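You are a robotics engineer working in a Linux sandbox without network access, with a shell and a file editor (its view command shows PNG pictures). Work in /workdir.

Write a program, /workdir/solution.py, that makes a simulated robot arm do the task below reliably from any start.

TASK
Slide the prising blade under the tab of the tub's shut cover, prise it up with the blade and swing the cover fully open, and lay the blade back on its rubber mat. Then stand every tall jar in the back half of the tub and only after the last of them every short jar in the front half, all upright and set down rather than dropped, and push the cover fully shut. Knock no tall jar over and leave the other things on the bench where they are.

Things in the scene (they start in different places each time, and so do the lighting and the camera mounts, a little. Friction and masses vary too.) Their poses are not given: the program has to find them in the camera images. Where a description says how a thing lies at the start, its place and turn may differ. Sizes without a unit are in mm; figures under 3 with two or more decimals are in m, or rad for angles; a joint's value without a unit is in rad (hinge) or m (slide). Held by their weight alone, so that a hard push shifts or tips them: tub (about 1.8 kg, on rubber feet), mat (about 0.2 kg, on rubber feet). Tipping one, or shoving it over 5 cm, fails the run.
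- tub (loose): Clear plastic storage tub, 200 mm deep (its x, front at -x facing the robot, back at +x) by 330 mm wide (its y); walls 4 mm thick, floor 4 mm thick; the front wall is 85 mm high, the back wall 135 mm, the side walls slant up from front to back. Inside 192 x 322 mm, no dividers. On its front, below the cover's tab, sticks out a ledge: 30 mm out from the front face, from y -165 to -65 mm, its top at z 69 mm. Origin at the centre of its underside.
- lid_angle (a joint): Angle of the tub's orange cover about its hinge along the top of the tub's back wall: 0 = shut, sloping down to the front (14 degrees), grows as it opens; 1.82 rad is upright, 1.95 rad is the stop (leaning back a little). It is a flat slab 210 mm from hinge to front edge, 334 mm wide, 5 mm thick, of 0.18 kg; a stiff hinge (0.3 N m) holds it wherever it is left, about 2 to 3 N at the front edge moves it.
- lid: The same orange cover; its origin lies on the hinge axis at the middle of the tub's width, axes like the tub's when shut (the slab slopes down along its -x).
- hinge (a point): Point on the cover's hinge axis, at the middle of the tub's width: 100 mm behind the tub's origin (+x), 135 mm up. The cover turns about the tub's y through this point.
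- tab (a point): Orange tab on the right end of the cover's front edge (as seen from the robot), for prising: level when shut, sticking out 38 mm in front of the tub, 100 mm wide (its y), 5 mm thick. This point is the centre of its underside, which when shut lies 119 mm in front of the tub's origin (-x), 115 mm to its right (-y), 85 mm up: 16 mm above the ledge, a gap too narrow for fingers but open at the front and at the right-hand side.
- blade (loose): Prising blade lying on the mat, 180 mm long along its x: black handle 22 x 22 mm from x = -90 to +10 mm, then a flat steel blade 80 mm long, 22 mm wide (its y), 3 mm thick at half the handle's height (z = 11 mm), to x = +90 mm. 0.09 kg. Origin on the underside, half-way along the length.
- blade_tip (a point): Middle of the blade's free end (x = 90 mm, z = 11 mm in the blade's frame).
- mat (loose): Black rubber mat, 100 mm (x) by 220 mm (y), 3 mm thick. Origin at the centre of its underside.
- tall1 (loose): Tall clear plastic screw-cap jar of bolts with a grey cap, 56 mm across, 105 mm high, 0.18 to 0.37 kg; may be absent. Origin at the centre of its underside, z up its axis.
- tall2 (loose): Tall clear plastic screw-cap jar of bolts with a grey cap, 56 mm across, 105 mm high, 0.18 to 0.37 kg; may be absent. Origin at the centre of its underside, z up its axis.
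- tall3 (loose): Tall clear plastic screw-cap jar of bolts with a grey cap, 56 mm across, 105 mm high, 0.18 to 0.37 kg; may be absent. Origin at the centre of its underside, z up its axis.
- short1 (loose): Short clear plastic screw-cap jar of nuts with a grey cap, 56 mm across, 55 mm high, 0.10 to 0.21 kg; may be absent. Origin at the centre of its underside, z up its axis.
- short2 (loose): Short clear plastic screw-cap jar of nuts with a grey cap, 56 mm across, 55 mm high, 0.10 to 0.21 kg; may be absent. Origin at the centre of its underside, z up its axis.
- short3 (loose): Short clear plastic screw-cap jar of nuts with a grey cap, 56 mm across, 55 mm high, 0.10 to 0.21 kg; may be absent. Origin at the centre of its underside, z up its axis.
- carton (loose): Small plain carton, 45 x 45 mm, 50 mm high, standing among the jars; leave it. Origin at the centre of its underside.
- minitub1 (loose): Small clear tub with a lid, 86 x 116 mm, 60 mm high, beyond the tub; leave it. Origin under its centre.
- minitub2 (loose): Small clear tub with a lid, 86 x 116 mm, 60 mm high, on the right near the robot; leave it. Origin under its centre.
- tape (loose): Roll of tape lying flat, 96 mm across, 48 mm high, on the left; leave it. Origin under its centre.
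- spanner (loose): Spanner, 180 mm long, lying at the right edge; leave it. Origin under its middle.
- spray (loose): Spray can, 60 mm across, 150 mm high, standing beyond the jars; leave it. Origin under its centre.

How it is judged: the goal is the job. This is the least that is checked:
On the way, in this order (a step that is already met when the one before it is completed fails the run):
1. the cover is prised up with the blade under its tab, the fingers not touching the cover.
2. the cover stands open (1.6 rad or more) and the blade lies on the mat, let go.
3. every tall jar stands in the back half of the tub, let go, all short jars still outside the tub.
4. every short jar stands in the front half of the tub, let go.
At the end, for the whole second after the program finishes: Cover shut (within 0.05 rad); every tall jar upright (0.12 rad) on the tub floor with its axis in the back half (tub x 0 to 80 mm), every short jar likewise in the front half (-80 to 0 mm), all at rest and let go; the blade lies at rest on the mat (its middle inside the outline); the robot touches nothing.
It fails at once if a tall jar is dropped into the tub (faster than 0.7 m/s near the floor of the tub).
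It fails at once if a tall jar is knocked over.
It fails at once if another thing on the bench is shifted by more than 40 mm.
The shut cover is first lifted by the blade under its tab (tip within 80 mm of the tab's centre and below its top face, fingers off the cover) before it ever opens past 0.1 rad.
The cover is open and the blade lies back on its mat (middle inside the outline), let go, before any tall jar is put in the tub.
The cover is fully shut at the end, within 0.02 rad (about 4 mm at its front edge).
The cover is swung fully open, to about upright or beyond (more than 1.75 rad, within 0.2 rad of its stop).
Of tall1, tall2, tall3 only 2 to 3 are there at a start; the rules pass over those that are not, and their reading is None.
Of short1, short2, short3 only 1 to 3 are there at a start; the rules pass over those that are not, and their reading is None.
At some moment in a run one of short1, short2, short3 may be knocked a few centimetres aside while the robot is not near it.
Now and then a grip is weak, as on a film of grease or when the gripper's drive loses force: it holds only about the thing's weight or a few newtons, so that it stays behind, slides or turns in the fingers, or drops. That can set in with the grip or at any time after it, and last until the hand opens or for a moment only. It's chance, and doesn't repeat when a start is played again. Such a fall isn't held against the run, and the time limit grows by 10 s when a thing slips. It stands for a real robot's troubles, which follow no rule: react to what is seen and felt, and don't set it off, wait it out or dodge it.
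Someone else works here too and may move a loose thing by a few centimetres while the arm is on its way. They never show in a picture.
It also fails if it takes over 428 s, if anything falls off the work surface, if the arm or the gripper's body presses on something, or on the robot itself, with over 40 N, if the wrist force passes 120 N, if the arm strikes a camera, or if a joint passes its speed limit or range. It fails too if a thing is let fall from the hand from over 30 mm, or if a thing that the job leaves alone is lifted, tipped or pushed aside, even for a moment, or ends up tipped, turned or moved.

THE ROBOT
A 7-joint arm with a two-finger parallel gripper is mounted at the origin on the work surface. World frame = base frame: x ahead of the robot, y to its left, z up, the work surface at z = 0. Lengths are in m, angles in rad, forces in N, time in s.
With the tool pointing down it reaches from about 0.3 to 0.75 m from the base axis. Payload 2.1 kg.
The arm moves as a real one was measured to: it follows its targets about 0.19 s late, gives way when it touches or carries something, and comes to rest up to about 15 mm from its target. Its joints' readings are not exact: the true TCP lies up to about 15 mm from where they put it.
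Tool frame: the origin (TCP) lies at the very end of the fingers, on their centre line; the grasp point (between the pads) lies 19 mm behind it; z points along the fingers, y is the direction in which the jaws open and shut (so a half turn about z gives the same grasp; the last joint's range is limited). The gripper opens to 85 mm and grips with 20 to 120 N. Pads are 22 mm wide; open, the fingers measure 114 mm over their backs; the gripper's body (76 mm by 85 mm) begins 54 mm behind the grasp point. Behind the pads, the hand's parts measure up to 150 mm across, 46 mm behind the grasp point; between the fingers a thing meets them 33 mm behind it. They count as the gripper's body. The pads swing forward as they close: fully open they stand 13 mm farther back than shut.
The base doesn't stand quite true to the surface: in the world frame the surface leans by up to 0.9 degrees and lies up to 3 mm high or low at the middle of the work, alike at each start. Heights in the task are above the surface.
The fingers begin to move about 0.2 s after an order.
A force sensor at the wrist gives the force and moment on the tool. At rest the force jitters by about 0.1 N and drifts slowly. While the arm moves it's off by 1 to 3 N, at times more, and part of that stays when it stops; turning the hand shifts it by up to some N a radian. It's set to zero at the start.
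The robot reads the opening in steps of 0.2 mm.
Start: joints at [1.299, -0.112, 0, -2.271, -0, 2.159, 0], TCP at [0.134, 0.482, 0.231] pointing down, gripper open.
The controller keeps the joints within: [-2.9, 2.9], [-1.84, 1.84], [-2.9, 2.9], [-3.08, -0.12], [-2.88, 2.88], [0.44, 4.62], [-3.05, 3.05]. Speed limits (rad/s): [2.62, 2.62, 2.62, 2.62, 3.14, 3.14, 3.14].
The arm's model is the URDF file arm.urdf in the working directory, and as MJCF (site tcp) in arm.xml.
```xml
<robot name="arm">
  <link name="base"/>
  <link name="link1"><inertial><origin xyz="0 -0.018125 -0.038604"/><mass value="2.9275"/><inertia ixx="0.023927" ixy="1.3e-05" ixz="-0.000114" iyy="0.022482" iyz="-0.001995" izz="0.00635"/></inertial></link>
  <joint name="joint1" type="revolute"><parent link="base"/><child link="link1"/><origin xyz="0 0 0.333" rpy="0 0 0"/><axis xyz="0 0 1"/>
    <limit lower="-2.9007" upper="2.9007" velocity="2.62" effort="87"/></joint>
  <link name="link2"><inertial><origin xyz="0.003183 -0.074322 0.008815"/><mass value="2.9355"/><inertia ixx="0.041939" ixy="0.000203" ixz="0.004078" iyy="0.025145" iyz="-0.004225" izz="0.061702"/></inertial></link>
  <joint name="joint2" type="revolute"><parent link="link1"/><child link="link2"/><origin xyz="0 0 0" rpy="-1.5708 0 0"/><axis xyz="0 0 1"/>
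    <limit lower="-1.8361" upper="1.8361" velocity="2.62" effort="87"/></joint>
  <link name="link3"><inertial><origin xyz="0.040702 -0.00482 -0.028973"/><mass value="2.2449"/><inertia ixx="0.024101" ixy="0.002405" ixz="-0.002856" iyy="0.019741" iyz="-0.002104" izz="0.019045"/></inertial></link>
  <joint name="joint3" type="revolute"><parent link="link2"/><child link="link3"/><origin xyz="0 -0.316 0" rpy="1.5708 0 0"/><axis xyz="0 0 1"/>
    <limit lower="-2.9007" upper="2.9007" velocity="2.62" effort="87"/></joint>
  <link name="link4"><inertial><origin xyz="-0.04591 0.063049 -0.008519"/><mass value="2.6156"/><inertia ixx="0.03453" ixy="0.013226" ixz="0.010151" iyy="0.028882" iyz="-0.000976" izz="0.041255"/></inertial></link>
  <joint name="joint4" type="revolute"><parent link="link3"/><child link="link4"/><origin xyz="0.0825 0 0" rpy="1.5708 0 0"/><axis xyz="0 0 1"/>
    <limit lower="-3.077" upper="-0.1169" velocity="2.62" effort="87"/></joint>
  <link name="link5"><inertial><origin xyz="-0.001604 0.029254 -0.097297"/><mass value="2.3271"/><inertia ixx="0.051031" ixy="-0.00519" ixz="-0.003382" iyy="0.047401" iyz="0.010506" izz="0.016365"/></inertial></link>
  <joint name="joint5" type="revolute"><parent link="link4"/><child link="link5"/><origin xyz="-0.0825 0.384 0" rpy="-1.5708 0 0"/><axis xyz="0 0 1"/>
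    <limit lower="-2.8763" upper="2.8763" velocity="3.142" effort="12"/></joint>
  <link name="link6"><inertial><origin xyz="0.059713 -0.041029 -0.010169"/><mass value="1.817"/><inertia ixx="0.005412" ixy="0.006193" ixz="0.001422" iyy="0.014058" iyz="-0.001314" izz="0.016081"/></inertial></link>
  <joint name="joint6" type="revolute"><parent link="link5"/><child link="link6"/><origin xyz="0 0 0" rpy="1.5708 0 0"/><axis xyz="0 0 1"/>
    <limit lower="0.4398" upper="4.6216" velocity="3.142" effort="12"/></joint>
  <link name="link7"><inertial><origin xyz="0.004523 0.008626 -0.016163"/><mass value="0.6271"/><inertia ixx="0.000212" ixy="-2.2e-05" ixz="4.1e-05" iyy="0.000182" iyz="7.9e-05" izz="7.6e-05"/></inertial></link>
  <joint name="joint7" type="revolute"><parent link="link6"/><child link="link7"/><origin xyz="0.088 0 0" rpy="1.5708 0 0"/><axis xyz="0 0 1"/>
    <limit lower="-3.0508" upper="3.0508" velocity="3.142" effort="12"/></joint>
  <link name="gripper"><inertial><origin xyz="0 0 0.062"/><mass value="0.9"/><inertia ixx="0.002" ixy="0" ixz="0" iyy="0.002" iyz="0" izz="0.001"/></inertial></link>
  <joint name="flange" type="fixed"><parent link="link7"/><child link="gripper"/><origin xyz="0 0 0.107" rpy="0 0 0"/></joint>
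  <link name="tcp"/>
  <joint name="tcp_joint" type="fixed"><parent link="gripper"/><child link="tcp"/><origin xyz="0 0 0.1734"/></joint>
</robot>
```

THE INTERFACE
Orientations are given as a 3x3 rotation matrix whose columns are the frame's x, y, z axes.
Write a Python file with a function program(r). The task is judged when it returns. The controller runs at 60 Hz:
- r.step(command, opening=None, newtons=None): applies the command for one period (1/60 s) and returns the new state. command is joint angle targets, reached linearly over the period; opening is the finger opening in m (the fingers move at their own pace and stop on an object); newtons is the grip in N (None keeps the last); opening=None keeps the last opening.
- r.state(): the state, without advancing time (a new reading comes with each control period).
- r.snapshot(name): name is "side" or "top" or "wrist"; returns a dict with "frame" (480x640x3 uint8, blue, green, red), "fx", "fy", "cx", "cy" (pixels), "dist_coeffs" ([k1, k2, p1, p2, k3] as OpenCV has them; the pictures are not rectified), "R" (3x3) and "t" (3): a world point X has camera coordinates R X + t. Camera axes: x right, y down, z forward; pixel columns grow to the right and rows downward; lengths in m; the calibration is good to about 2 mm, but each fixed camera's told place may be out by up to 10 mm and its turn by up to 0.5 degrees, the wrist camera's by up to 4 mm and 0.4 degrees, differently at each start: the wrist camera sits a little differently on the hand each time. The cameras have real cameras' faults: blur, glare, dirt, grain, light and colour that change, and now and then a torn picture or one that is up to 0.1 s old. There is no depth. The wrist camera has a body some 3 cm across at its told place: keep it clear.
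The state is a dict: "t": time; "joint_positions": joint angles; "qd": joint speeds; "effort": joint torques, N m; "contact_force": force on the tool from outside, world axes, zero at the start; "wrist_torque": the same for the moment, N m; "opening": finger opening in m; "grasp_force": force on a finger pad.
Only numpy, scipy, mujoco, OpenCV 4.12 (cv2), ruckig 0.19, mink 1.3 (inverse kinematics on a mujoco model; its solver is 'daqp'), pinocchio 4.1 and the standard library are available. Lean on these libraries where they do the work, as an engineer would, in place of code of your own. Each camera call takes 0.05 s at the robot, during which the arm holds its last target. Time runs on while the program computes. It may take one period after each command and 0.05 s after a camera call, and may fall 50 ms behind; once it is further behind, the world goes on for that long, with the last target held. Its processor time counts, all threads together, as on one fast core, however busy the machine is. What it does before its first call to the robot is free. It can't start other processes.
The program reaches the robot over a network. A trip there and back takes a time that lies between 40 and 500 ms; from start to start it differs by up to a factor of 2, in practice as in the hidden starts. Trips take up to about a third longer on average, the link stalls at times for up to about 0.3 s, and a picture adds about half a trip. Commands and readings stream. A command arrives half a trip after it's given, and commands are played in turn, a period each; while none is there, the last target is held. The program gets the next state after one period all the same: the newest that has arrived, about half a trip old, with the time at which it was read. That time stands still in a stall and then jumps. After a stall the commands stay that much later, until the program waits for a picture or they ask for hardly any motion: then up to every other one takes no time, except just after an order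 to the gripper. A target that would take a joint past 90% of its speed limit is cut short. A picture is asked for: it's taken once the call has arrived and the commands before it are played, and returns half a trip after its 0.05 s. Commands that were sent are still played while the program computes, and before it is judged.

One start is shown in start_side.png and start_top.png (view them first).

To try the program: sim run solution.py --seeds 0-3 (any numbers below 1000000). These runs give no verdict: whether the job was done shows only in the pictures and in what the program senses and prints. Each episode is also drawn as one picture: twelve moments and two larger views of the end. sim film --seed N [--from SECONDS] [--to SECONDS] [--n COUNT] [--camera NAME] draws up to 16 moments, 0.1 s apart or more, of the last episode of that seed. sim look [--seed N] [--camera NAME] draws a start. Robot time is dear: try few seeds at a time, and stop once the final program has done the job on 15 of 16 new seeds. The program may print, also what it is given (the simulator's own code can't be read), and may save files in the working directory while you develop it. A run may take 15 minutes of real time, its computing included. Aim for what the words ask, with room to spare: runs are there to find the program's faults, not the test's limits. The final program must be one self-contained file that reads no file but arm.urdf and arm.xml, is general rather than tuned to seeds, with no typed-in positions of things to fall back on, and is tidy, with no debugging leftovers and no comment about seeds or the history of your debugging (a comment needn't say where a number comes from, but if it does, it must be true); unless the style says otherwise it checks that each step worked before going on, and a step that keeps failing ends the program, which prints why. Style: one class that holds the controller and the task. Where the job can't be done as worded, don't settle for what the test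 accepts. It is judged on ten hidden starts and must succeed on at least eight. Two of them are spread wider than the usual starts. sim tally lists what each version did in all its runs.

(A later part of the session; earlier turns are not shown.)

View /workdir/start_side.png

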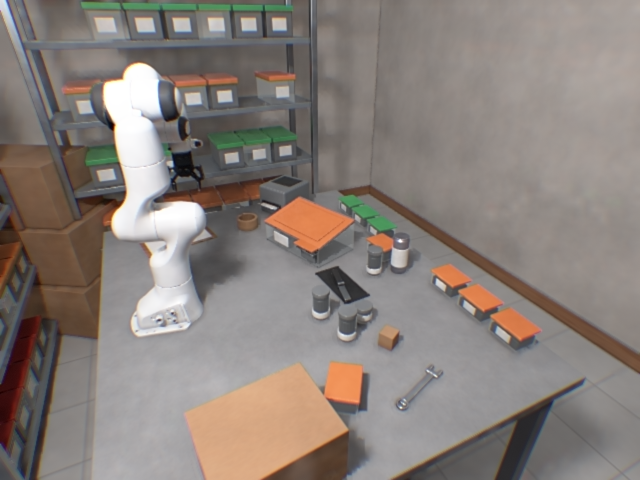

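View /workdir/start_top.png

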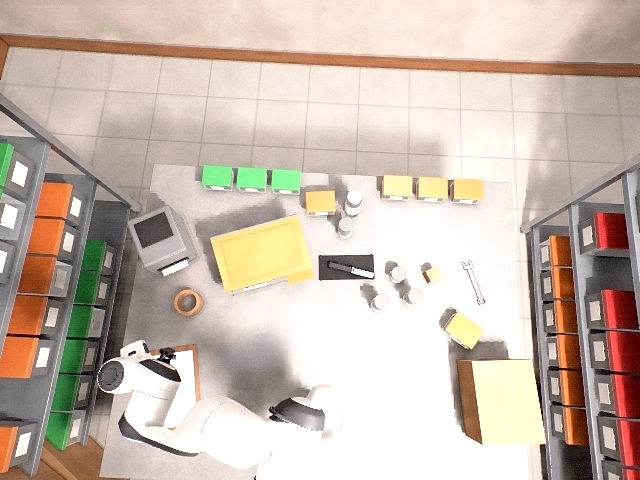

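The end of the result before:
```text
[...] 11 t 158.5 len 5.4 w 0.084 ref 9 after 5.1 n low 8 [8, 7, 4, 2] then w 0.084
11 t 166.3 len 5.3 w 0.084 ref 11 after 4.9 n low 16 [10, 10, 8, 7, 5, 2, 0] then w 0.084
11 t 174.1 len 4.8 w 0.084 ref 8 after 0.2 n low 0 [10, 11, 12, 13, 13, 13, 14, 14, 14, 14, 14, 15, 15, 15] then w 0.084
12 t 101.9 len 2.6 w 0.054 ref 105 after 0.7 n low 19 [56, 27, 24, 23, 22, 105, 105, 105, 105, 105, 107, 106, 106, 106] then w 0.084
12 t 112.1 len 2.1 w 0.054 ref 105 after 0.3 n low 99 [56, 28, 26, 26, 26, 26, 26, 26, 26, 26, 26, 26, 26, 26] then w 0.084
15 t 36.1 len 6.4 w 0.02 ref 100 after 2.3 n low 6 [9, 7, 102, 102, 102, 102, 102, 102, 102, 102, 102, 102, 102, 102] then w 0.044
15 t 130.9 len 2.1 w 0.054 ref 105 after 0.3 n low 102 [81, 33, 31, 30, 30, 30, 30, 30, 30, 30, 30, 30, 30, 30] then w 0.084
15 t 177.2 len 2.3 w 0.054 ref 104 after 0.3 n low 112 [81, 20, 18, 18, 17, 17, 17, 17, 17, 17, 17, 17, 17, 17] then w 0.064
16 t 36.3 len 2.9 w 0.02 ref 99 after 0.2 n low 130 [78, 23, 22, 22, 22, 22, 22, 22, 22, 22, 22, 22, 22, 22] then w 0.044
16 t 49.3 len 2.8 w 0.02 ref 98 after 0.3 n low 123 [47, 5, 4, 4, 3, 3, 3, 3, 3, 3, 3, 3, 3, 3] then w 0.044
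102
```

```bash
cd /workdir && python - <<'E'
s=open('solution.py').read()
def rep(a,b,n=1):
    global s
    assert s.count(a)==1,a
    s=s.replace(a,b)
rep("""            self.weight = JAR_WEIGHT[jar.height]
            if not self.move((grasp + (0, 0, 0.015, 0, 0), SLOW), stop=self.grip_is_weak):
                self.caps = [cap for cap in self.caps if cap is not jar]
                return grasp
            if self.holds(JAR_WIDTH):
                self.move((grasp, SLOW), stop=self.feeler(UP, 4), learn=False)
""","""            self.weight = JAR_WEIGHT[jar.height]
            self.least_count[jar.height] = self.count(jar.height) + 1
            lift = [(grasp + (0, 0, z, 0, 0), speed) for z, speed in ((0.015, SLOW), (0.05, MEDIUM), (CARRY_HEIGHT, 0.2))]
            if not self.move(*lift[:3 if grasp[4] == GRIP_TILT[jar.height] else 1], stop=self.grip_is_weak):
                self.caps = [cap for cap in self.caps if cap is not jar]
                return grasp
            if self.holds(JAR_WIDTH):
                near = at_height(grasp, min(grasp[2] + 0.04, self.pose_at(self.goal)[2]))
                self.move((near, MEDIUM), (grasp, SLOW), stop=self.feeler(UP, 4), learn=False)
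""")
rep("""        lift = grasp[2] + 0.140
        legs = [(grasp + (0, 0, 0.05, 0, 0), MEDIUM), (at_height(grasp, lift + 0.005), 0.2)]
        if not self.in_tub(grasp):
            legs += [(self.over_tub((-0.04, -0.26, lift), grasp[4]), FAST), (self.over_tub((-0.04, -0.1, 0.22), 0.2), FAST)]
        self.move(*legs, (self.over_tub(*TUB_VIEWS[0]), 0.2))
""","""        way_in = [(self.over_tub((-0.04, -0.26, grasp[2] + CARRY_HEIGHT), grasp[4]), FAST),
                  (self.over_tub((-0.04, -0.1, 0.22), 0.2), FAST)]
        self.move(*([] if self.in_tub(grasp) else way_in), (self.over_tub(*TUB_VIEWS[0]), 0.2))
""")
rep("HOVER = 0.185\n","HOVER = 0.185\nCARRY_HEIGHT = 0.140\n")
rep("        self.stowed = []\n","        self.stowed = []\n        self.least_count = {TALL: 0, SHORT: 0}\n")
a=s.index("    def find_lost_jar"); b=s.index("    def stow_jar")
s=s[:a]+'''    def search_tub(self, height):
        """Looks in and around the tub for a jar that has slipped from the fingers."""
        self.weight, self.opening = 0, OPEN
        self.rise(0.24)
        views = [self.view_tub([((x, y, 0.34), 0.24), ((x, 0, 0.34), 0.3)]) for x, y in ((0.0, 0.03), (-0.04, -0.03))]
        self.note_caps(find_caps(views, make_grid(self.tub, 0.25, 0.002), (height,), TUB_FLOOR / 2))

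'''+s[b:]
rep("self.find_lost_jar(jar.height)","self.search_tub(jar.height)")
rep('''        def count():
            return sum(cap.height == height for cap in self.stowed)

''','')
s=s.replace("while count() <","while self.count(height) <").replace("[2]), count()","[2]), self.count(height)").replace("if count() == before","if self.count(height) == before")
rep('''        self.say(f"{count()} {''','''        if self.count(height) < self.least_count[height]:
            raise RuntimeError("a jar has slipped from the fingers and is nowhere to be seen standing")
        self.say(f"{self.count(height)} {''')
rep('''    def note_caps(self''','''    def count(self, height):
        return sum(cap.height == height for cap in self.stowed)

    def note_caps(self''')
open('solution.py','w').write(s)
E
cat > dev/drop.py <<'E'

_rng=np.random.default_rng()
_step=_Rec.step
def _dropstep(s,c,**k):
    st=s.r.state(); t=st['t']; T=s.T
    if not hasattr(s,'t0'): s.t0=None; s.n=0; s.until=0; s.done=set()
    held=st['grasp_force']>60 and abs(st['opening']-.054)<.004
    key=len(T.stowed)
    if held and s.t0 is None and key not in s.done: s.t0=t+_rng.uniform(3.0,10.5); s.g=t
    if not held and t>s.until and st['grasp_force']<1: s.t0=None
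    if s.t0 and t>s.t0 and key not in s.done:
        s.done.add(key); s.until=t+.6; print('INJECT drop',round(t,1),'after',round(t-s.g,1),local(T.tub,T.tool()[0]))
    if t<s.until: k['opening']=.060
    return _step(s,c,**k)
_Rec.step=_dropstep
E
cat solution.py dev/rec.py dev/drop.py > dev/run.py; sim run dev/run.py --seeds 200-203 | grep -v -e '# at' -e '# close' -e '# in hand' -e '# mat' -e '# tub' -e '# blade'
```

```text
seed 200: stopped at 344.72 s: the program stopped with an error, or used up its computing time (344.72 s, 9.19 s of it while the program computed)
  peaks (forces smoothed over 0.04 s; joint_speed as a share of its limit): {'wrist_N': 17.54, 'joint_speed': 0.45}
  printed:
    Traceback (most recent call last):
      File "/workdir/dev/run.py", line 1364, in program
        pickle.dump((np.array(R.log),R.pics),open(f'data/r{k}.pkl','wb')); print('saved',k)
        ~~~~~~~~~~~^^^^^^^^^^^^^^^^^^^^^^^^^^^^^^^^^^^^^^^^^^^^^^^^^^^^^^
    OSError: [Errno 27] File too large
      24.2 s  # caps [(array([ 0.819, -0.152,  0.151]), 1.79), (array([ 0.645, -0.228,  0.105]), 1.78), (array([ 0.458, -0.286,  0.105]), 1.73), (array([ 0.352, -0.368,  0.055]), 1.71), (array([ 0.57 , -0.31 ,  0.055]), 1.7), (array([ 0.529, -0.388,  0.055]), 1.69)]
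      24.2 s  found 2 tall and 3 short jars
      49.1 s  # touch True 0.0020475223001207854
      55.2 s  # inserted True [-0.1072 -0.1194  0.0738] -0.00012516208493851266
      66.3 s  # swung [ 0.1219 -0.1208  0.3453] [ 0.128  -0.12    0.3452]
      74.1 s  # laid True [ 0.0011 -0.      0.0022 -0.001   0.0002]
      82.5 s  the cover stands at 1.96 rad
      86.6 s  # sees [(array([-0.0753, -0.0822, -0.0506]), 1.66), (array([ 0.    , -0.0002, -0.0019]), 1.48)]
      86.6 s  # jar [ 0.6452 -0.2279  0.1031] room 0.018 opening 0.084 turn 0.000277153202593472 tilt 0.15
    INJECT drop 97.0 after 5.0 [ 0.0084 -0.0309  0.2459]
     102.6 s  # down [ 0.0016  0.0008  0.0406 -0.0006  0.0135] -0.0
     107.1 s  # placed [(array([ 0.0686, -0.0106,  0.1092]), 1.79)]
     107.1 s  the jar stands off its place
     109.2 s  # sees [(array([ 0.0022,  0.0007, -0.0039]), 1.1)]
     109.2 s  # jar [0.5789 0.2876 0.1053] room 0.012535587830760328 opening 0.084 turn -0.14759838883586168 tilt 0.45
     116.5 s  the grip on the jar is no good
     120.4 s  # sees [(array([-0.0013, -0.0008,  0.0036]), 1.42)]
     120.4 s  # jar [0.5776 0.2868 0.1089] room 0.010276017701846296 opening 0.076 turn -0.14784767481706135 tilt 0.45
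     133.4 s  a hemmed-in jar was drawn out
     135.4 s  # sees [(array([ 0.0046,  0.0006, -0.0014]), 1.32)]
     135.4 s  # jar [0.5436 0.277  0.1075] room 0.018 opening 0.084 turn 0.002604532923129177 tilt 0.15
     150.8 s  # down [0.0015 0.0007 0.0001 0.     0.0051] 0.0543
     155.3 s  # placed [(array([0.05  , 0.0005, 0.1096]), 1.7)]
     159.4 s  # sees [(array([-0.1053, -0.0819, -0.0499]), 1.76), (array([ 0.0001,  0.0001, -0.0007]), 1.59), (array([ 0.1123, -0.0235, -0.0495]), 1.5)]
     159.4 s  # jar [ 0.4577 -0.286   0.1043] room 0.018 opening 0.084 turn -0.0001967849204016492 tilt 0.15
    INJECT drop 168.2 after 3.6 [-0.126  -0.4373  0.2084]
     170.7 s  the jar was lost
     178.2 s  # sees [(array([-0.0002,  0.0014, -0.0025]), 1.17)]
     178.2 s  # jar [0.5385 0.0711 0.1046] room 0.01772257302372521 opening 0.084 turn 1.4922520833040969 tilt 0.15
     185.4 s  the grip on the jar is no good
     189.1 s  # sees [(array([ 0.0014, -0.0021,  0.003 ]), 1.2)]
     189.1 s  # jar [0.5399 0.069  0.1076] room 0.015929637647245875 opening 0.084 turn 1.4989740128104683 tilt 0.15
     206.5 s  # down [0.0016 0.0008 0.0062 0.0001 0.0061] 0.053938
     211.3 s  # placed [(array([0.0548, 0.0875, 0.1106]), 1.72)]
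     220.4 s  2 tall jars are stowed
     222.6 s  # sees [(array([0.0002, 0.0013, 0.0016]), 1.71)]
     222.6 s  # jar [ 0.3521 -0.3681  0.0551] room 0.018 opening 0.084 turn -0.3020675034784728 tilt 0.0
    INJECT drop 237.4 after 9.2 [-0.0472  0.0005  0.1207]
     239.0 s  # down [ 0.0036  0.0015  0.0165 -0.0001  0.0093] 0.041992
     243.6 s  # placed [(array([-0.0664,  0.0007,  0.0598]), 1.44)]
     243.6 s  the jar stands off its place
     245.6 s  # sees [(array([ 0.0013,  0.0003, -0.0037]), 1.3)]
     245.6 s  # jar [0.4466 0.2602 0.0562] room 0.00921475800419494 opening 0.076 turn -0.29926336471860526 tilt 0.0
     253.7 s  the grip on the jar is no good
     257.7 s  # sees [(array([0.0004, 0.0002, 0.0008]), 1.43), (array([0.1123, 0.0336, 0.0506]), 1.29)]
     257.7 s  # jar [0.447  0.2604 0.0569] room 0.007158166364508018 opening 0.084 turn -0.14996535726304805 tilt 0.0
     274.9 s  # down [ 0.0017  0.0007 -0.0009 -0.0002  0.004 ] 0.053938
     279.5 s  # placed [(array([-0.0447,  0.0009,  0.0591]), 1.59)]
     284.0 s  # sees [(array([-0.002 ,  0.0007,  0.0032]), 1.28), (array([0.0407, 0.0808, 0.0009]), 1.18)]
     284.0 s  # jar [ 0.5268 -0.389   0.0564] room 0.018 opening 0.084 turn 1.050920063167366 tilt 0.0
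    INJECT drop 299.9 after 10.4 [-0.0472  0.0853  0.055 ]
     301.9 s  # down [ 0.0029  0.0016  0.0134 -0.0005  0.0061] 0.053033000000000004
     301.9 s  the jar met something on its way down
     311.3 s  # down [ 0.0012  0.0007  0.0134 -0.0003  0.0038] 0.053033000000000004
     316.1 s  # placed [(array([-0.0436,  0.0881,  0.0591]), 1.68)]
     320.2 s  # sees [(array([ 0.0006, -0.0015, -0.0005]), 1.58)]
     320.2 s  # jar [ 0.5701 -0.3103  0.0536] room 0.018 opening 0.084 turn 0.0015795247681363866 tilt 0.0
    INJECT drop 330.5 after 4.7 [-0.0322 -0.1345  0.2067]
     331.9 s  the jar was lost
     344.6 s  stopped: a jar has slipped from the fingers and is nowhere to be seen standing
seed 201: ran (232.45 s, 8.37 s of it while the program computed)
  peaks (forces smoothed over 0.04 s; joint_speed as a share of its limit): {'wrist_N': 17.59, 'joint_speed': 0.45}; upsets: ['short3 knocked at 11.5 s']
  printed:
      22.2 s  # caps [(array([ 0.428, -0.478,  0.055]), 1.73), (array([ 0.524, -0.414,  0.105]), 1.6), (array([ 0.791, -0.123,  0.148]), 1.58), (array([ 0.361, -0.225,  0.105]), 1.39), (array([ 0.439, -0.407,  0.055]), 1.17)]
      22.2 s  found 2 tall and 2 short jars
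      45.5 s  # touch True 0.0009523389983243924
      51.5 s  # inserted True [-0.1066 -0.1192  0.0739] -0.00035624130399726506
      61.6 s  # swung [ 0.1215 -0.1199  0.3453] [ 0.128  -0.12    0.3452]
      68.7 s  # laid True [ 0.0008 -0.0001  0.0022  0.0003 -0.0001]
      76.4 s  the cover stands at 1.95 rad
      80.9 s  # sees [(array([-0.0002,  0.0011,  0.0003]), 1.81), (array([-0.0961, -0.0625, -0.0501]), 1.73), (array([-0.0851,  0.0082, -0.0508]), 1.28)]
      80.9 s  # jar [ 0.524  -0.4131  0.1053] room 0.018 opening 0.084 turn -0.001109471875612389 tilt 0.15
      87.3 s  the grip on the jar is no good
      90.8 s  # sees [(array([ 0.0005, -0.0011, -0.    ]), 1.74), (array([-0.0959, -0.0638, -0.0506]), 1.69), (array([-0.085 ,  0.0074, -0.0505]), 1.43)]
      90.8 s  # jar [ 0.5246 -0.4142  0.1052] room 0.018 opening 0.084 turn 0.0007913025294687959 tilt 0.15
    INJECT drop 103.7 after 8.3 [ 0.0513 -0.0003  0.2095]
     105.1 s  # down [ 0.0076 -0.0013  0.0401 -0.0016  0.0258] 0.0030770000000000003
     109.3 s  # placed [(array([0.0524, 0.0021, 0.1093]), 1.76)]
     113.3 s  # sees [(array([ 0.0005,  0.0004, -0.0002]), 1.72)]
     113.3 s  # jar [ 0.3614 -0.2246  0.1048] room 0.018 opening 0.084 turn -0.001426601352612522 tilt 0.15
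    INJECT drop 127.4 after 9.4 [0.0504 0.0856 0.0973]
     129.2 s  # down [0.0021 0.0014 0.0123 0.0003 0.0085] 0.053576000000000006
     129.2 s  the jar met something on its way down
     137.8 s  # down [ 0.0011  0.0007  0.0123 -0.0001  0.0059] 0.053576000000000006
     142.1 s  # placed [(array([0.0483, 0.0857, 0.1095]), 1.63)]
     150.4 s  2 tall jars are stowed
     152.7 s  # sees [(array([-0.011 , -0.0705, -0.0006]), 1.74), (array([ 0.0008, -0.0004, -0.0026]), 1.42)]
     152.7 s  # jar [ 0.4401 -0.4069  0.0536] room 0.018 opening 0.084 turn -0.9004138031336351 tilt 0.0
    INJECT drop 165.7 after 8.1 [-0.0467 -0.0007  0.1693]
     170.3 s  # down [ 0.0005  0.0002 -0.0129 -0.0001 -0.0003] 0.0
     175.0 s  # placed []
     176.3 s  # placed []
     176.3 s  the jar was lost
     184.1 s  # sees [(array([-0.0005, -0.    , -0.0004]), 1.66)]
     184.1 s  # jar [ 0.4279 -0.4771  0.0552] room 0.018 opening 0.084 turn 0.6006752697665533 tilt 0.0
     201.1 s  # down [ 0.0016  0.0008  0.0028 -0.0007  0.0039] 0.053757
     205.4 s  # placed [(array([-0.0447, -0.0006,  0.0601]), 1.48)]
     213.8 s  1 short jars are stowed
     217.8 s  the cover stands at 1.95 rad
     228.6 s  # pressed 0.0015384954273863077
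     230.9 s  the cover stands at 0.00 rad
     230.9 s  done
    saved 18
seed 202: ran (198.03 s, 8.28 s of it while the program computed)
  peaks (forces smoothed over 0.04 s; joint_speed as a share of its limit): {'wrist_N': 9.63, 'joint_speed': 0.45}; upsets: ['short1 knocked at 36.0 s']
  printed:
      22.0 s  # caps [(array([ 0.779, -0.14 ,  0.148]), 1.85), (array([ 0.371, -0.309,  0.105]), 1.68), (array([ 0.491, -0.315,  0.105]), 1.65), (array([ 0.561, -0.377,  0.055]), 1.62), (array([ 0.623, -0.101,  0.105]), 1.62), (array([ 0.447, -0.469,  0.055]), 1.53)]
      22.0 s  found 3 tall and 2 short jars
      45.1 s  # touch True 0.0013202884047802121
      51.1 s  # inserted True [-0.1049 -0.119   0.0738] 0.0012860514772759513
      61.1 s  # swung [ 0.1219 -0.1209  0.3452] [ 0.128  -0.12    0.3452]
      68.4 s  # laid True [ 0.0008 -0.0004  0.0021 -0.0002  0.0004]
      76.3 s  the cover stands at 1.96 rad
      80.6 s  # sees [(array([-0.0003, -0.0005,  0.0006]), 1.22), (array([ 0.0619, -0.106 , -0.0498]), 1.15)]
      80.6 s  # jar [ 0.3712 -0.3094  0.1056] room 0.018 opening 0.084 turn 0.0011538146314212794 tilt 0.15
    INJECT drop 94.1 after 8.9 [0.0504 0.0001 0.1155]
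      95.5 s  # down [0.0022 0.0012 0.0173 0.0004 0.0095] 0.053033000000000004
      95.5 s  the jar met something on its way down
     103.0 s  # down [ 0.001   0.0007  0.0174 -0.      0.006 ] 0.053033000000000004
     107.1 s  # placed [(array([0.0464, 0.0007, 0.1084]), 1.46)]
     111.1 s  # sees [(array([ 0.0003, -0.0004, -0.0019]), 1.66), (array([ 0.0695, -0.0614, -0.0499]), 1.64), (array([-0.0568, -0.1002, -0.0502]), 1.49)]
     111.1 s  # jar [ 0.4909 -0.3154  0.1031] room 0.018 opening 0.084 turn 0.0001953253500835972 tilt 0.15
    INJECT drop 121.6 after 5.8 [ 0.0208 -0.0032  0.2542]
     129.0 s  # down [-0.0002 -0.0004 -0.0138 -0.0001 -0.0006] 0.0
     133.6 s  # placed []
     134.9 s  # placed []
     134.9 s  the jar was lost
     139.9 s  # sees [(array([ 0.0027,  0.001 , -0.0017]), 1.61), (array([ 0.08  ,  0.0394, -0.0031]), 1.34)]
     139.9 s  # jar [0.4621 0.2655 0.1066] room 0.018 opening 0.084 turn 0.0009575039036204824 tilt 0.15
     154.2 s  # down [ 0.0011  0.0007 -0.0013 -0.      0.0049] 0.0543
     158.5 s  # placed [(array([0.0504, 0.0851, 0.1096]), 1.36)]
     161.9 s  # sees [(array([-0.0006,  0.0006,  0.0003]), 1.69)]
     161.9 s  # jar [ 0.6226 -0.1005  0.1053] room 0.018 opening 0.084 turn -0.7477846742249736 tilt 0.15
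    INJECT drop 171.5 after 4.9 [ 0.0211 -0.0075  0.2545]
     179.0 s  # down [ 0.0002 -0.     -0.0143 -0.001  -0.0005] 0.0
     183.5 s  # placed []
     184.9 s  # placed []
     184.9 s  the jar was lost
     196.4 s  stopped: a jar has slipped from the fingers and is nowhere to be seen standing
    saved 17
seed 203: ran (254.84 s, 8.14 s of it while the program computed)
  peaks (forces smoothed over 0.04 s; joint_speed as a share of its limit): {'wrist_N': 17.82, 'joint_speed': 0.45}; upsets: ['short1 knocked at 27.4 s', 'tub was moved 23 mm at 100.1 s']
  printed:
      23.0 s  # caps [(array([ 0.604, -0.209,  0.105]), 1.82), (array([ 0.597, -0.327,  0.105]), 1.82), (array([ 0.476, -0.441,  0.055]), 1.76), (array([ 0.45 , -0.334,  0.105]), 1.63), (array([ 0.769, -0.116,  0.151]), 1.63)]
      23.0 s  found 3 tall and 1 short jars
      47.1 s  # touch True 0.002059351146840388
      53.1 s  # inserted True [-0.1065 -0.1193  0.0736] -0.0002606428046253856
      63.5 s  # swung [ 0.1235 -0.1205  0.3448] [ 0.128  -0.12    0.3452]
      71.2 s  # laid True [ 0.0006 -0.0003  0.0021  0.     -0.0002]
      79.6 s  the cover stands at 1.96 rad
      83.5 s  # sees [(array([-0.0103, -0.1197, -0.0012]), 1.31), (array([-0.005 , -0.0035,  0.0024]), 1.15)]
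      83.5 s  # jar [ 0.5994 -0.2127  0.1074] room 0.018 opening 0.084 turn 0.904293157687371 tilt 0.15
      87.1 s  # sees [(array([ 0.0042,  0.0046, -0.003 ]), 1.69), (array([-0.0039, -0.1148, -0.0029]), 1.44)]
      87.1 s  # jar [ 0.6036 -0.2081  0.1044] room 0.018 opening 0.084 turn 0.8954070360544261 tilt 0.15
    INJECT drop 98.9 after 6.9 [ 0.05   -0.0022  0.213 ]
     101.0 s  # down [0.0017 0.0004 0.0409 0.0001 0.0108] -0.0
     105.5 s  the tub has been moved
     105.5 s  # placed [(array([ 0.0649, -0.0109,  0.1093]), 1.81)]
     105.5 s  the jar stands off its place
     107.5 s  # sees [(array([-0.0003,  0.    , -0.    ]), 1.51)]
     107.5 s  # jar [0.5976 0.3038 0.1092] room 0.016510638017423942 opening 0.084 turn -0.14846604890311227 tilt 0.45
     119.7 s  a hemmed-in jar was drawn out
     121.6 s  # sees [(array([ 0.0015, -0.0007, -0.004 ]), 1.05)]
     121.6 s  # jar [0.5605 0.2928 0.1052] room 0.018 opening 0.084 turn 0.0020639231135236025 tilt 0.15
     136.4 s  # down [ 0.0012  0.0005 -0.0027 -0.      0.0055] 0.0543
     140.6 s  # placed [(array([ 0.0535, -0.0001,  0.1093]), 1.71)]
     144.8 s  # sees [(array([ 0.0007,  0.0008, -0.0005]), 1.73), (array([-0.0858, -0.074 , -0.0505]), 1.58)]
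     144.8 s  # jar [ 0.5962 -0.3266  0.104 ] room 0.018 opening 0.084 turn -0.0016105968531122672 tilt 0.15
    INJECT drop 158.9 after 9.2 [0.0505 0.0858 0.1753]
     159.9 s  # down [0.0054 0.0025 0.0364 0.0014 0.0209] 0.060092
     164.3 s  # placed [(array([0.047 , 0.083 , 0.1099]), 1.59)]
     168.5 s  # sees [(array([ 0.06  , -0.0666, -0.0502]), 1.8), (array([-0.0012, -0.0001, -0.0003]), 1.31)]
     168.5 s  # jar [ 0.4485 -0.3345  0.1047] room 0.018 opening 0.084 turn 0.0014301569092176614 tilt 0.15
    INJECT drop 180.6 after 7.2 [ 0.0486 -0.0865  0.2152]
     182.9 s  # down [ 0.0015  0.0006  0.0406 -0.0002  0.0115] -0.0
     187.3 s  # placed [(array([ 0.0572, -0.0855,  0.1094]), 1.74)]
     187.3 s  3 tall jars are stowed
     191.8 s  # sees [(array([ 0.0331,  0.0405, -0.0004]), 1.27)]
     194.2 s  # sees [(array([-0.0014,  0.0004,  0.002 ]), 1.42)]
     194.2 s  # jar [ 0.5081 -0.4001  0.0567] room 0.018 opening 0.084 turn 0.0008381236547884141 tilt 0.0
     204.2 s  the grip on the jar is no good
     207.8 s  # sees [(array([-0.0009,  0.0001, -0.0003]), 1.39)]
     207.8 s  # jar [ 0.5072 -0.3999  0.0563] room 0.018 opening 0.084 turn 0.0006762408574856327 tilt 0.0
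    INJECT drop 221.4 after 8.5 [-0.0461 -0.0002  0.1593]
     222.9 s  # down [0.0061 0.0022 0.0342 0.0005 0.0212] 0.00181
     227.4 s  # placed [(array([-0.0603, -0.0053,  0.06  ]), 1.73)]
     236.0 s  1 short jars are stowed
     240.0 s  the cover stands at 1.96 rad
     251.0 s  # pressed 0.0031434019171088096
     253.3 s  the cover stands at 0.00 rad
     253.3 s  done
    saved 19
seed 200 drawn, picture: /workdir/pics/film_29_200.png
seed 201 drawn, picture: /workdir/pics/film_29_201.png
seed 202 drawn, picture: /workdir/pics/film_29_202.png
seed 203 drawn, picture: /workdir/pics/film_29_203.png
4 run
```

```bash
cd /workdir && python - <<'E'
s=open('solution.py').read()
def rep(a,b,n=1):
    global s
    assert s.count(a)==1,a
    s=s.replace(a,b)
rep("""            self.least_count[jar.height] = self.count(jar.height) + 1
""","")
rep("""                self.move((near, MEDIUM), (grasp, SLOW), stop=self.feeler(UP, 4), learn=False)
""","""                self.move((near, MEDIUM), (grasp, SLOW), stop=self.feeler(UP, 4), learn=False)
            else:
                self.expect_jars(jar.height)
""")
rep('''    def note_caps(self''','''    def expect_jars(self, height, unseen=0):
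        """Notes how many jars there are, so that one that has slipped away is not overlooked."""
        known = self.count(height) + len(self.jars(height)) + unseen
        self.least_count[height] = max(self.least_count[height], min(known, len(SLOTS[height])))

    def note_caps(self''')
rep("""            self.say("the jar was lost")
""","""            self.say("the jar was lost")
            self.expect_jars(jar.height, unseen=1)
""")
a=s.index("            lifted, jammed = self.feeler"); b=s.index("            short_by = self.tool")
s=s[:a]+'''            lifted, jammed = self.feeler(UP, 4.0), self.overload(8.0)
            if not self.move((release + (0, 0, 0.045, 0, 0), 0.11), (release + (0, 0, 0.010, 0, 0), SLOW),
                             stop=lambda: lifted() or jammed() or not self.holds(JAR_WIDTH)):
                self.move((release - (0, 0, 0.015, 0, 0), CREEP), stop=lifted, learn=False)
'''+s[b:]
open('solution.py','w').write(s)
E
cat > dev/bdrop.py <<'E'

_rng=np.random.default_rng()
_step=_Rec.step
def _dropstep(s,c,**k):
    st=s.r.state(); t=st['t']; T=s.T
    if not hasattr(s,'t0'): s.t0=None; s.on=False; s.over=False
    if getattr(T,'armed',None) and s.t0 is None: s.t0=t+T.armed
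    if s.t0 and t>s.t0 and not s.over:
        if not s.on: s.on=True; print('INJECT',MODE,round(t,1),T.tip_in_tub())
        if MODE=='weak':
            k['newtons']=20; s.over=T.opening>.03
        else:
            k['opening']=.03; s.over=t>s.t0+.6
    return _step(s,c,**k)
_Rec.step=_dropstep
_sw=TubTask.swing_cover; _pr=TubTask.prise
def _swing(s,*a):
    if MODE=='weak': s.armed=_rng.uniform(.1,7)
    return _sw(s,*a)
def _prise(s):
    if MODE=='drop': s.armed=_rng.uniform(1,32)
    return _pr(s)
TubTask.swing_cover=_swing; TubTask.prise=_prise
TubTask.stow=lambda s,h:None; TubTask.shut_cover=lambda s:None
E
(cat solution.py dev/rec.py dev/bdrop.py; echo "MODE='weak'") > dev/run.py; sim run dev/run.py --seeds 204-207 | grep -v -e '# at' -e '# close' -e '# caps' -e '# mat'
```

```text
seed 204: ran (79.98 s, 6.12 s of it while the program computed)
  peaks (forces smoothed over 0.04 s; joint_speed as a share of its limit): {'wrist_N': 6.24, 'joint_speed': 0.45}; upsets: ['short1 knocked at 25.5 s']
  printed:
      22.1 s  found 2 tall and 3 short jars
      29.1 s  # blade [ 0.5514 -0.0825  0.0035  1.3049] clearance 0.0275175081933756 0.0275175081933756
      37.9 s  # in hand [ 0.0003 -0.0001 -0.0009  0.0192] 1.0 99.83895063400269
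      41.6 s  # in hand [-0.0014 -0.0009 -0.0028  0.0466] 1.0 99.6834647655487
      41.6 s  # tub [ 0.0002  0.0013  0.     -0.0019] 0.0016824331543854967
      45.9 s  # touch True 0.00016053419561568028
      51.8 s  # inserted True [-0.1067 -0.119   0.0736] 0.0025754257991431467
      54.8 s  # in hand [-0.0019 -0.0008 -0.0035  0.0625] 0.8484848484848485 99.353688955307
    INJECT weak 55.2 [-0.1215 -0.1199  0.1336]
      58.1 s  # in hand [-0.0018 -0.0009 -0.0034  0.0571] 0.9545454545454546 99.45220828056335
      61.9 s  # in hand [-0.0014 -0.0005 -0.0028  0.0475] 1.0 99.86589789390564
      61.9 s  # swung [ 0.1195 -0.1206  0.3459] [ 0.128  -0.12    0.3452]
      65.0 s  # in hand [-0.001  -0.0005 -0.0027  0.0374] 1.0 99.66265439987183
      69.1 s  # laid True [ 0.0007 -0.0004  0.002  -0.0002 -0.0002]
      72.9 s  # blade on mat at [ 0.001  -0.0001  0.0035]
      77.0 s  # tub [-0.0037 -0.0004  0.     -0.0021] 1.958325810216768
      77.0 s  the cover stands at 1.96 rad
      78.5 s  done
    saved 21
seed 205: ran (78.95 s, 6.17 s of it while the program computed)
  peaks (forces smoothed over 0.04 s; joint_speed as a share of its limit): {'wrist_N': 7.65, 'joint_speed': 0.45}; upsets: ['short1 knocked at 14.4 s']
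  printed:
      22.1 s  found 3 tall and 2 short jars
      29.0 s  # blade [ 0.459  -0.0851  0.0036  1.4807] clearance 0.03 0.03
      37.7 s  # in hand [ 0.0004  0.     -0.0004  0.008 ] 0.9848484848484849 99.54921126365662
      41.0 s  # in hand [-0.0012 -0.0003 -0.0019  0.0378] 0.9545454545454546 99.35557007789612
      41.0 s  # tub [0.0007 0.0018 0.     0.0023] 0.00023014674557507726
      45.1 s  # touch True 0.0013564460534226386
      51.0 s  # inserted True [-0.1055 -0.1191  0.074 ] 0.0016322977947159922
      54.0 s  # in hand [-0.0005  0.0001 -0.0013  0.0312] 0.8478240966796875 99.11409974098206
    INJECT weak 56.9 [-0.051  -0.1205  0.2863]
      57.4 s  # in hand [-0.001   0.     -0.0015  0.0345] 0.9272864370635061 99.31417465209961
      61.1 s  # in hand [-0.0005  0.     -0.0016  0.0182] 0.94819924325654 99.47531819343567
      61.1 s  # swung [ 0.1216 -0.1209  0.3451] [ 0.128  -0.12    0.3452]
      64.2 s  # in hand [-0.0006 -0.0002 -0.0018  0.0222] 1.0 99.34436559677124
      68.3 s  # laid True [ 0.0009 -0.0004  0.0019  0.      0.0001]
      72.2 s  # blade on mat at [ 0.0003 -0.0003  0.0039]
      76.0 s  # tub [-0.0036  0.002   0.     -0.0065] 1.9357047778559382
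      76.0 s  the cover stands at 1.94 rad
      77.5 s  done
    saved 22
seed 206: ran (86.55 s, 5.78 s of it while the program computed)
  peaks (forces smoothed over 0.04 s; joint_speed as a share of its limit): {'wrist_N': 7.94, 'joint_speed': 0.45}; upsets: ['short1 knocked at 60.5 s']
  printed:
      24.5 s  found 3 tall and 1 short jars
      30.0 s  # blade [ 0.5322 -0.1011  0.0038  4.8538] clearance 0.03 0.03
      40.0 s  # in hand [-0.0005  0.0002 -0.0005  0.0064] 0.9848484848484849 100.10048747062683
      45.1 s  # in hand [-0.0024  0.0001 -0.0012  0.0691] 1.0 99.85434293746948
      45.1 s  # tub [ 0.0013  0.0011  0.     -0.0011] 0
      49.6 s  # touch True 0.0015794052013958365
      55.9 s  # inserted True [-0.1049 -0.1193  0.0736] 0.0013260166115934974
    INJECT weak 57.8 [-0.1218 -0.1198  0.1193]
      59.3 s  # in hand [-0.0023  0.0001 -0.002   0.0521] 0.9393939393939394 99.61449265480042
      63.1 s  # in hand [-0.0025  0.0002 -0.0012  0.0652] 0.9545454545454546 99.72422361373901
      67.2 s  # in hand [-0.0025  0.0002 -0.0022  0.0474] 0.9545454545454546 99.84780192375183
      67.2 s  # swung [ 0.1226 -0.12    0.3453] [ 0.128  -0.12    0.3452]
      70.5 s  # in hand [-0.002   0.0003 -0.0011  0.0569] 0.8939393939393939 99.84046697616577
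      74.9 s  # laid True [ 0.0007 -0.0001  0.0023 -0.0004 -0.    ]
      79.2 s  # blade on mat at [ 0.     -0.0014  0.004 ]
      83.3 s  # tub [-0.0026 -0.0007  0.      0.003 ] 1.9505601993991406
      83.3 s  the cover stands at 1.95 rad
      84.8 s  done
    saved 23
seed 207: ran (97.85 s, 6.21 s of it while the program computed)
  peaks (forces smoothed over 0.04 s; joint_speed as a share of its limit): {'wrist_N': 6.32, 'joint_speed': 0.45}; upsets: ['short3 knocked at 49.2 s', 'tub was moved 16 mm at 52.4 s']
  printed:
      22.8 s  found 3 tall and 2 short jars
      28.7 s  # blade [ 0.5866 -0.1245  0.0035  4.7265] clearance -0.002235205940388049 -0.002235205940388049
      37.9 s  # in hand [ 0.0004  0.0001 -0.0001 -0.0036] 1.0 99.79614973068237
      42.8 s  # in hand [-0.0016 -0.0008 -0.0016  0.053 ] 0.9393939393939394 99.5773708820343
      42.8 s  # tub [ 0.0001  0.0015  0.     -0.0006] 0.0003239678160452633
      47.1 s  # touch True 0.00027086860371833277
      53.7 s  # inserted False [-0.0962 -0.1201  0.0768] 0.01174042822416313
      55.6 s  the blade did not go under the tab
      58.3 s  # in hand [-0.0015 -0.0007 -0.0015  0.0507] 0.9242424242424242 99.54235553741455
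      58.3 s  the tub has been moved
      58.3 s  # tub [0.0165 0.0022 0.     0.0028] 0.0010378785373306217
      62.8 s  # touch True 0.00020407582577786076
      69.0 s  # inserted True [-0.1041 -0.1193  0.0739] 0.0020669705731003324
      72.2 s  # in hand [-0.0018 -0.0007 -0.0019  0.0518] 0.9848484848484849 99.34016346931458
    INJECT weak 72.3 [-0.1219 -0.1195  0.1328]
      75.7 s  # in hand [-0.0014 -0.0006 -0.0017  0.0374] 1.0 99.4902777671814
      79.5 s  # in hand [-0.0011 -0.0005 -0.0015  0.0296] 1.0 99.62769985198975
      79.5 s  # swung [ 0.1216 -0.1205  0.3454] [ 0.128  -0.12    0.3452]
      82.7 s  # in hand [-0.001  -0.0005 -0.0017  0.0244] 1.0 99.53459858894348
      86.8 s  # laid True [ 0.0005  0.      0.0019 -0.0001 -0.0003]
      90.8 s  # blade on mat at [ 0.0007 -0.0011  0.004 ]
      94.8 s  # tub [-0.0046 -0.      0.     -0.0043] 1.9435360804046693
      94.8 s  the cover stands at 1.94 rad
      96.3 s  done
    saved 24
seed 204 drawn, picture: /workdir/pics/film_33_204.png
seed 205 drawn, picture: /workdir/pics/film_33_205.png
seed 206 drawn, picture: /workdir/pics/film_33_206.png
seed 207 drawn, picture: /workdir/pics/film_33_207.png
4 run
```

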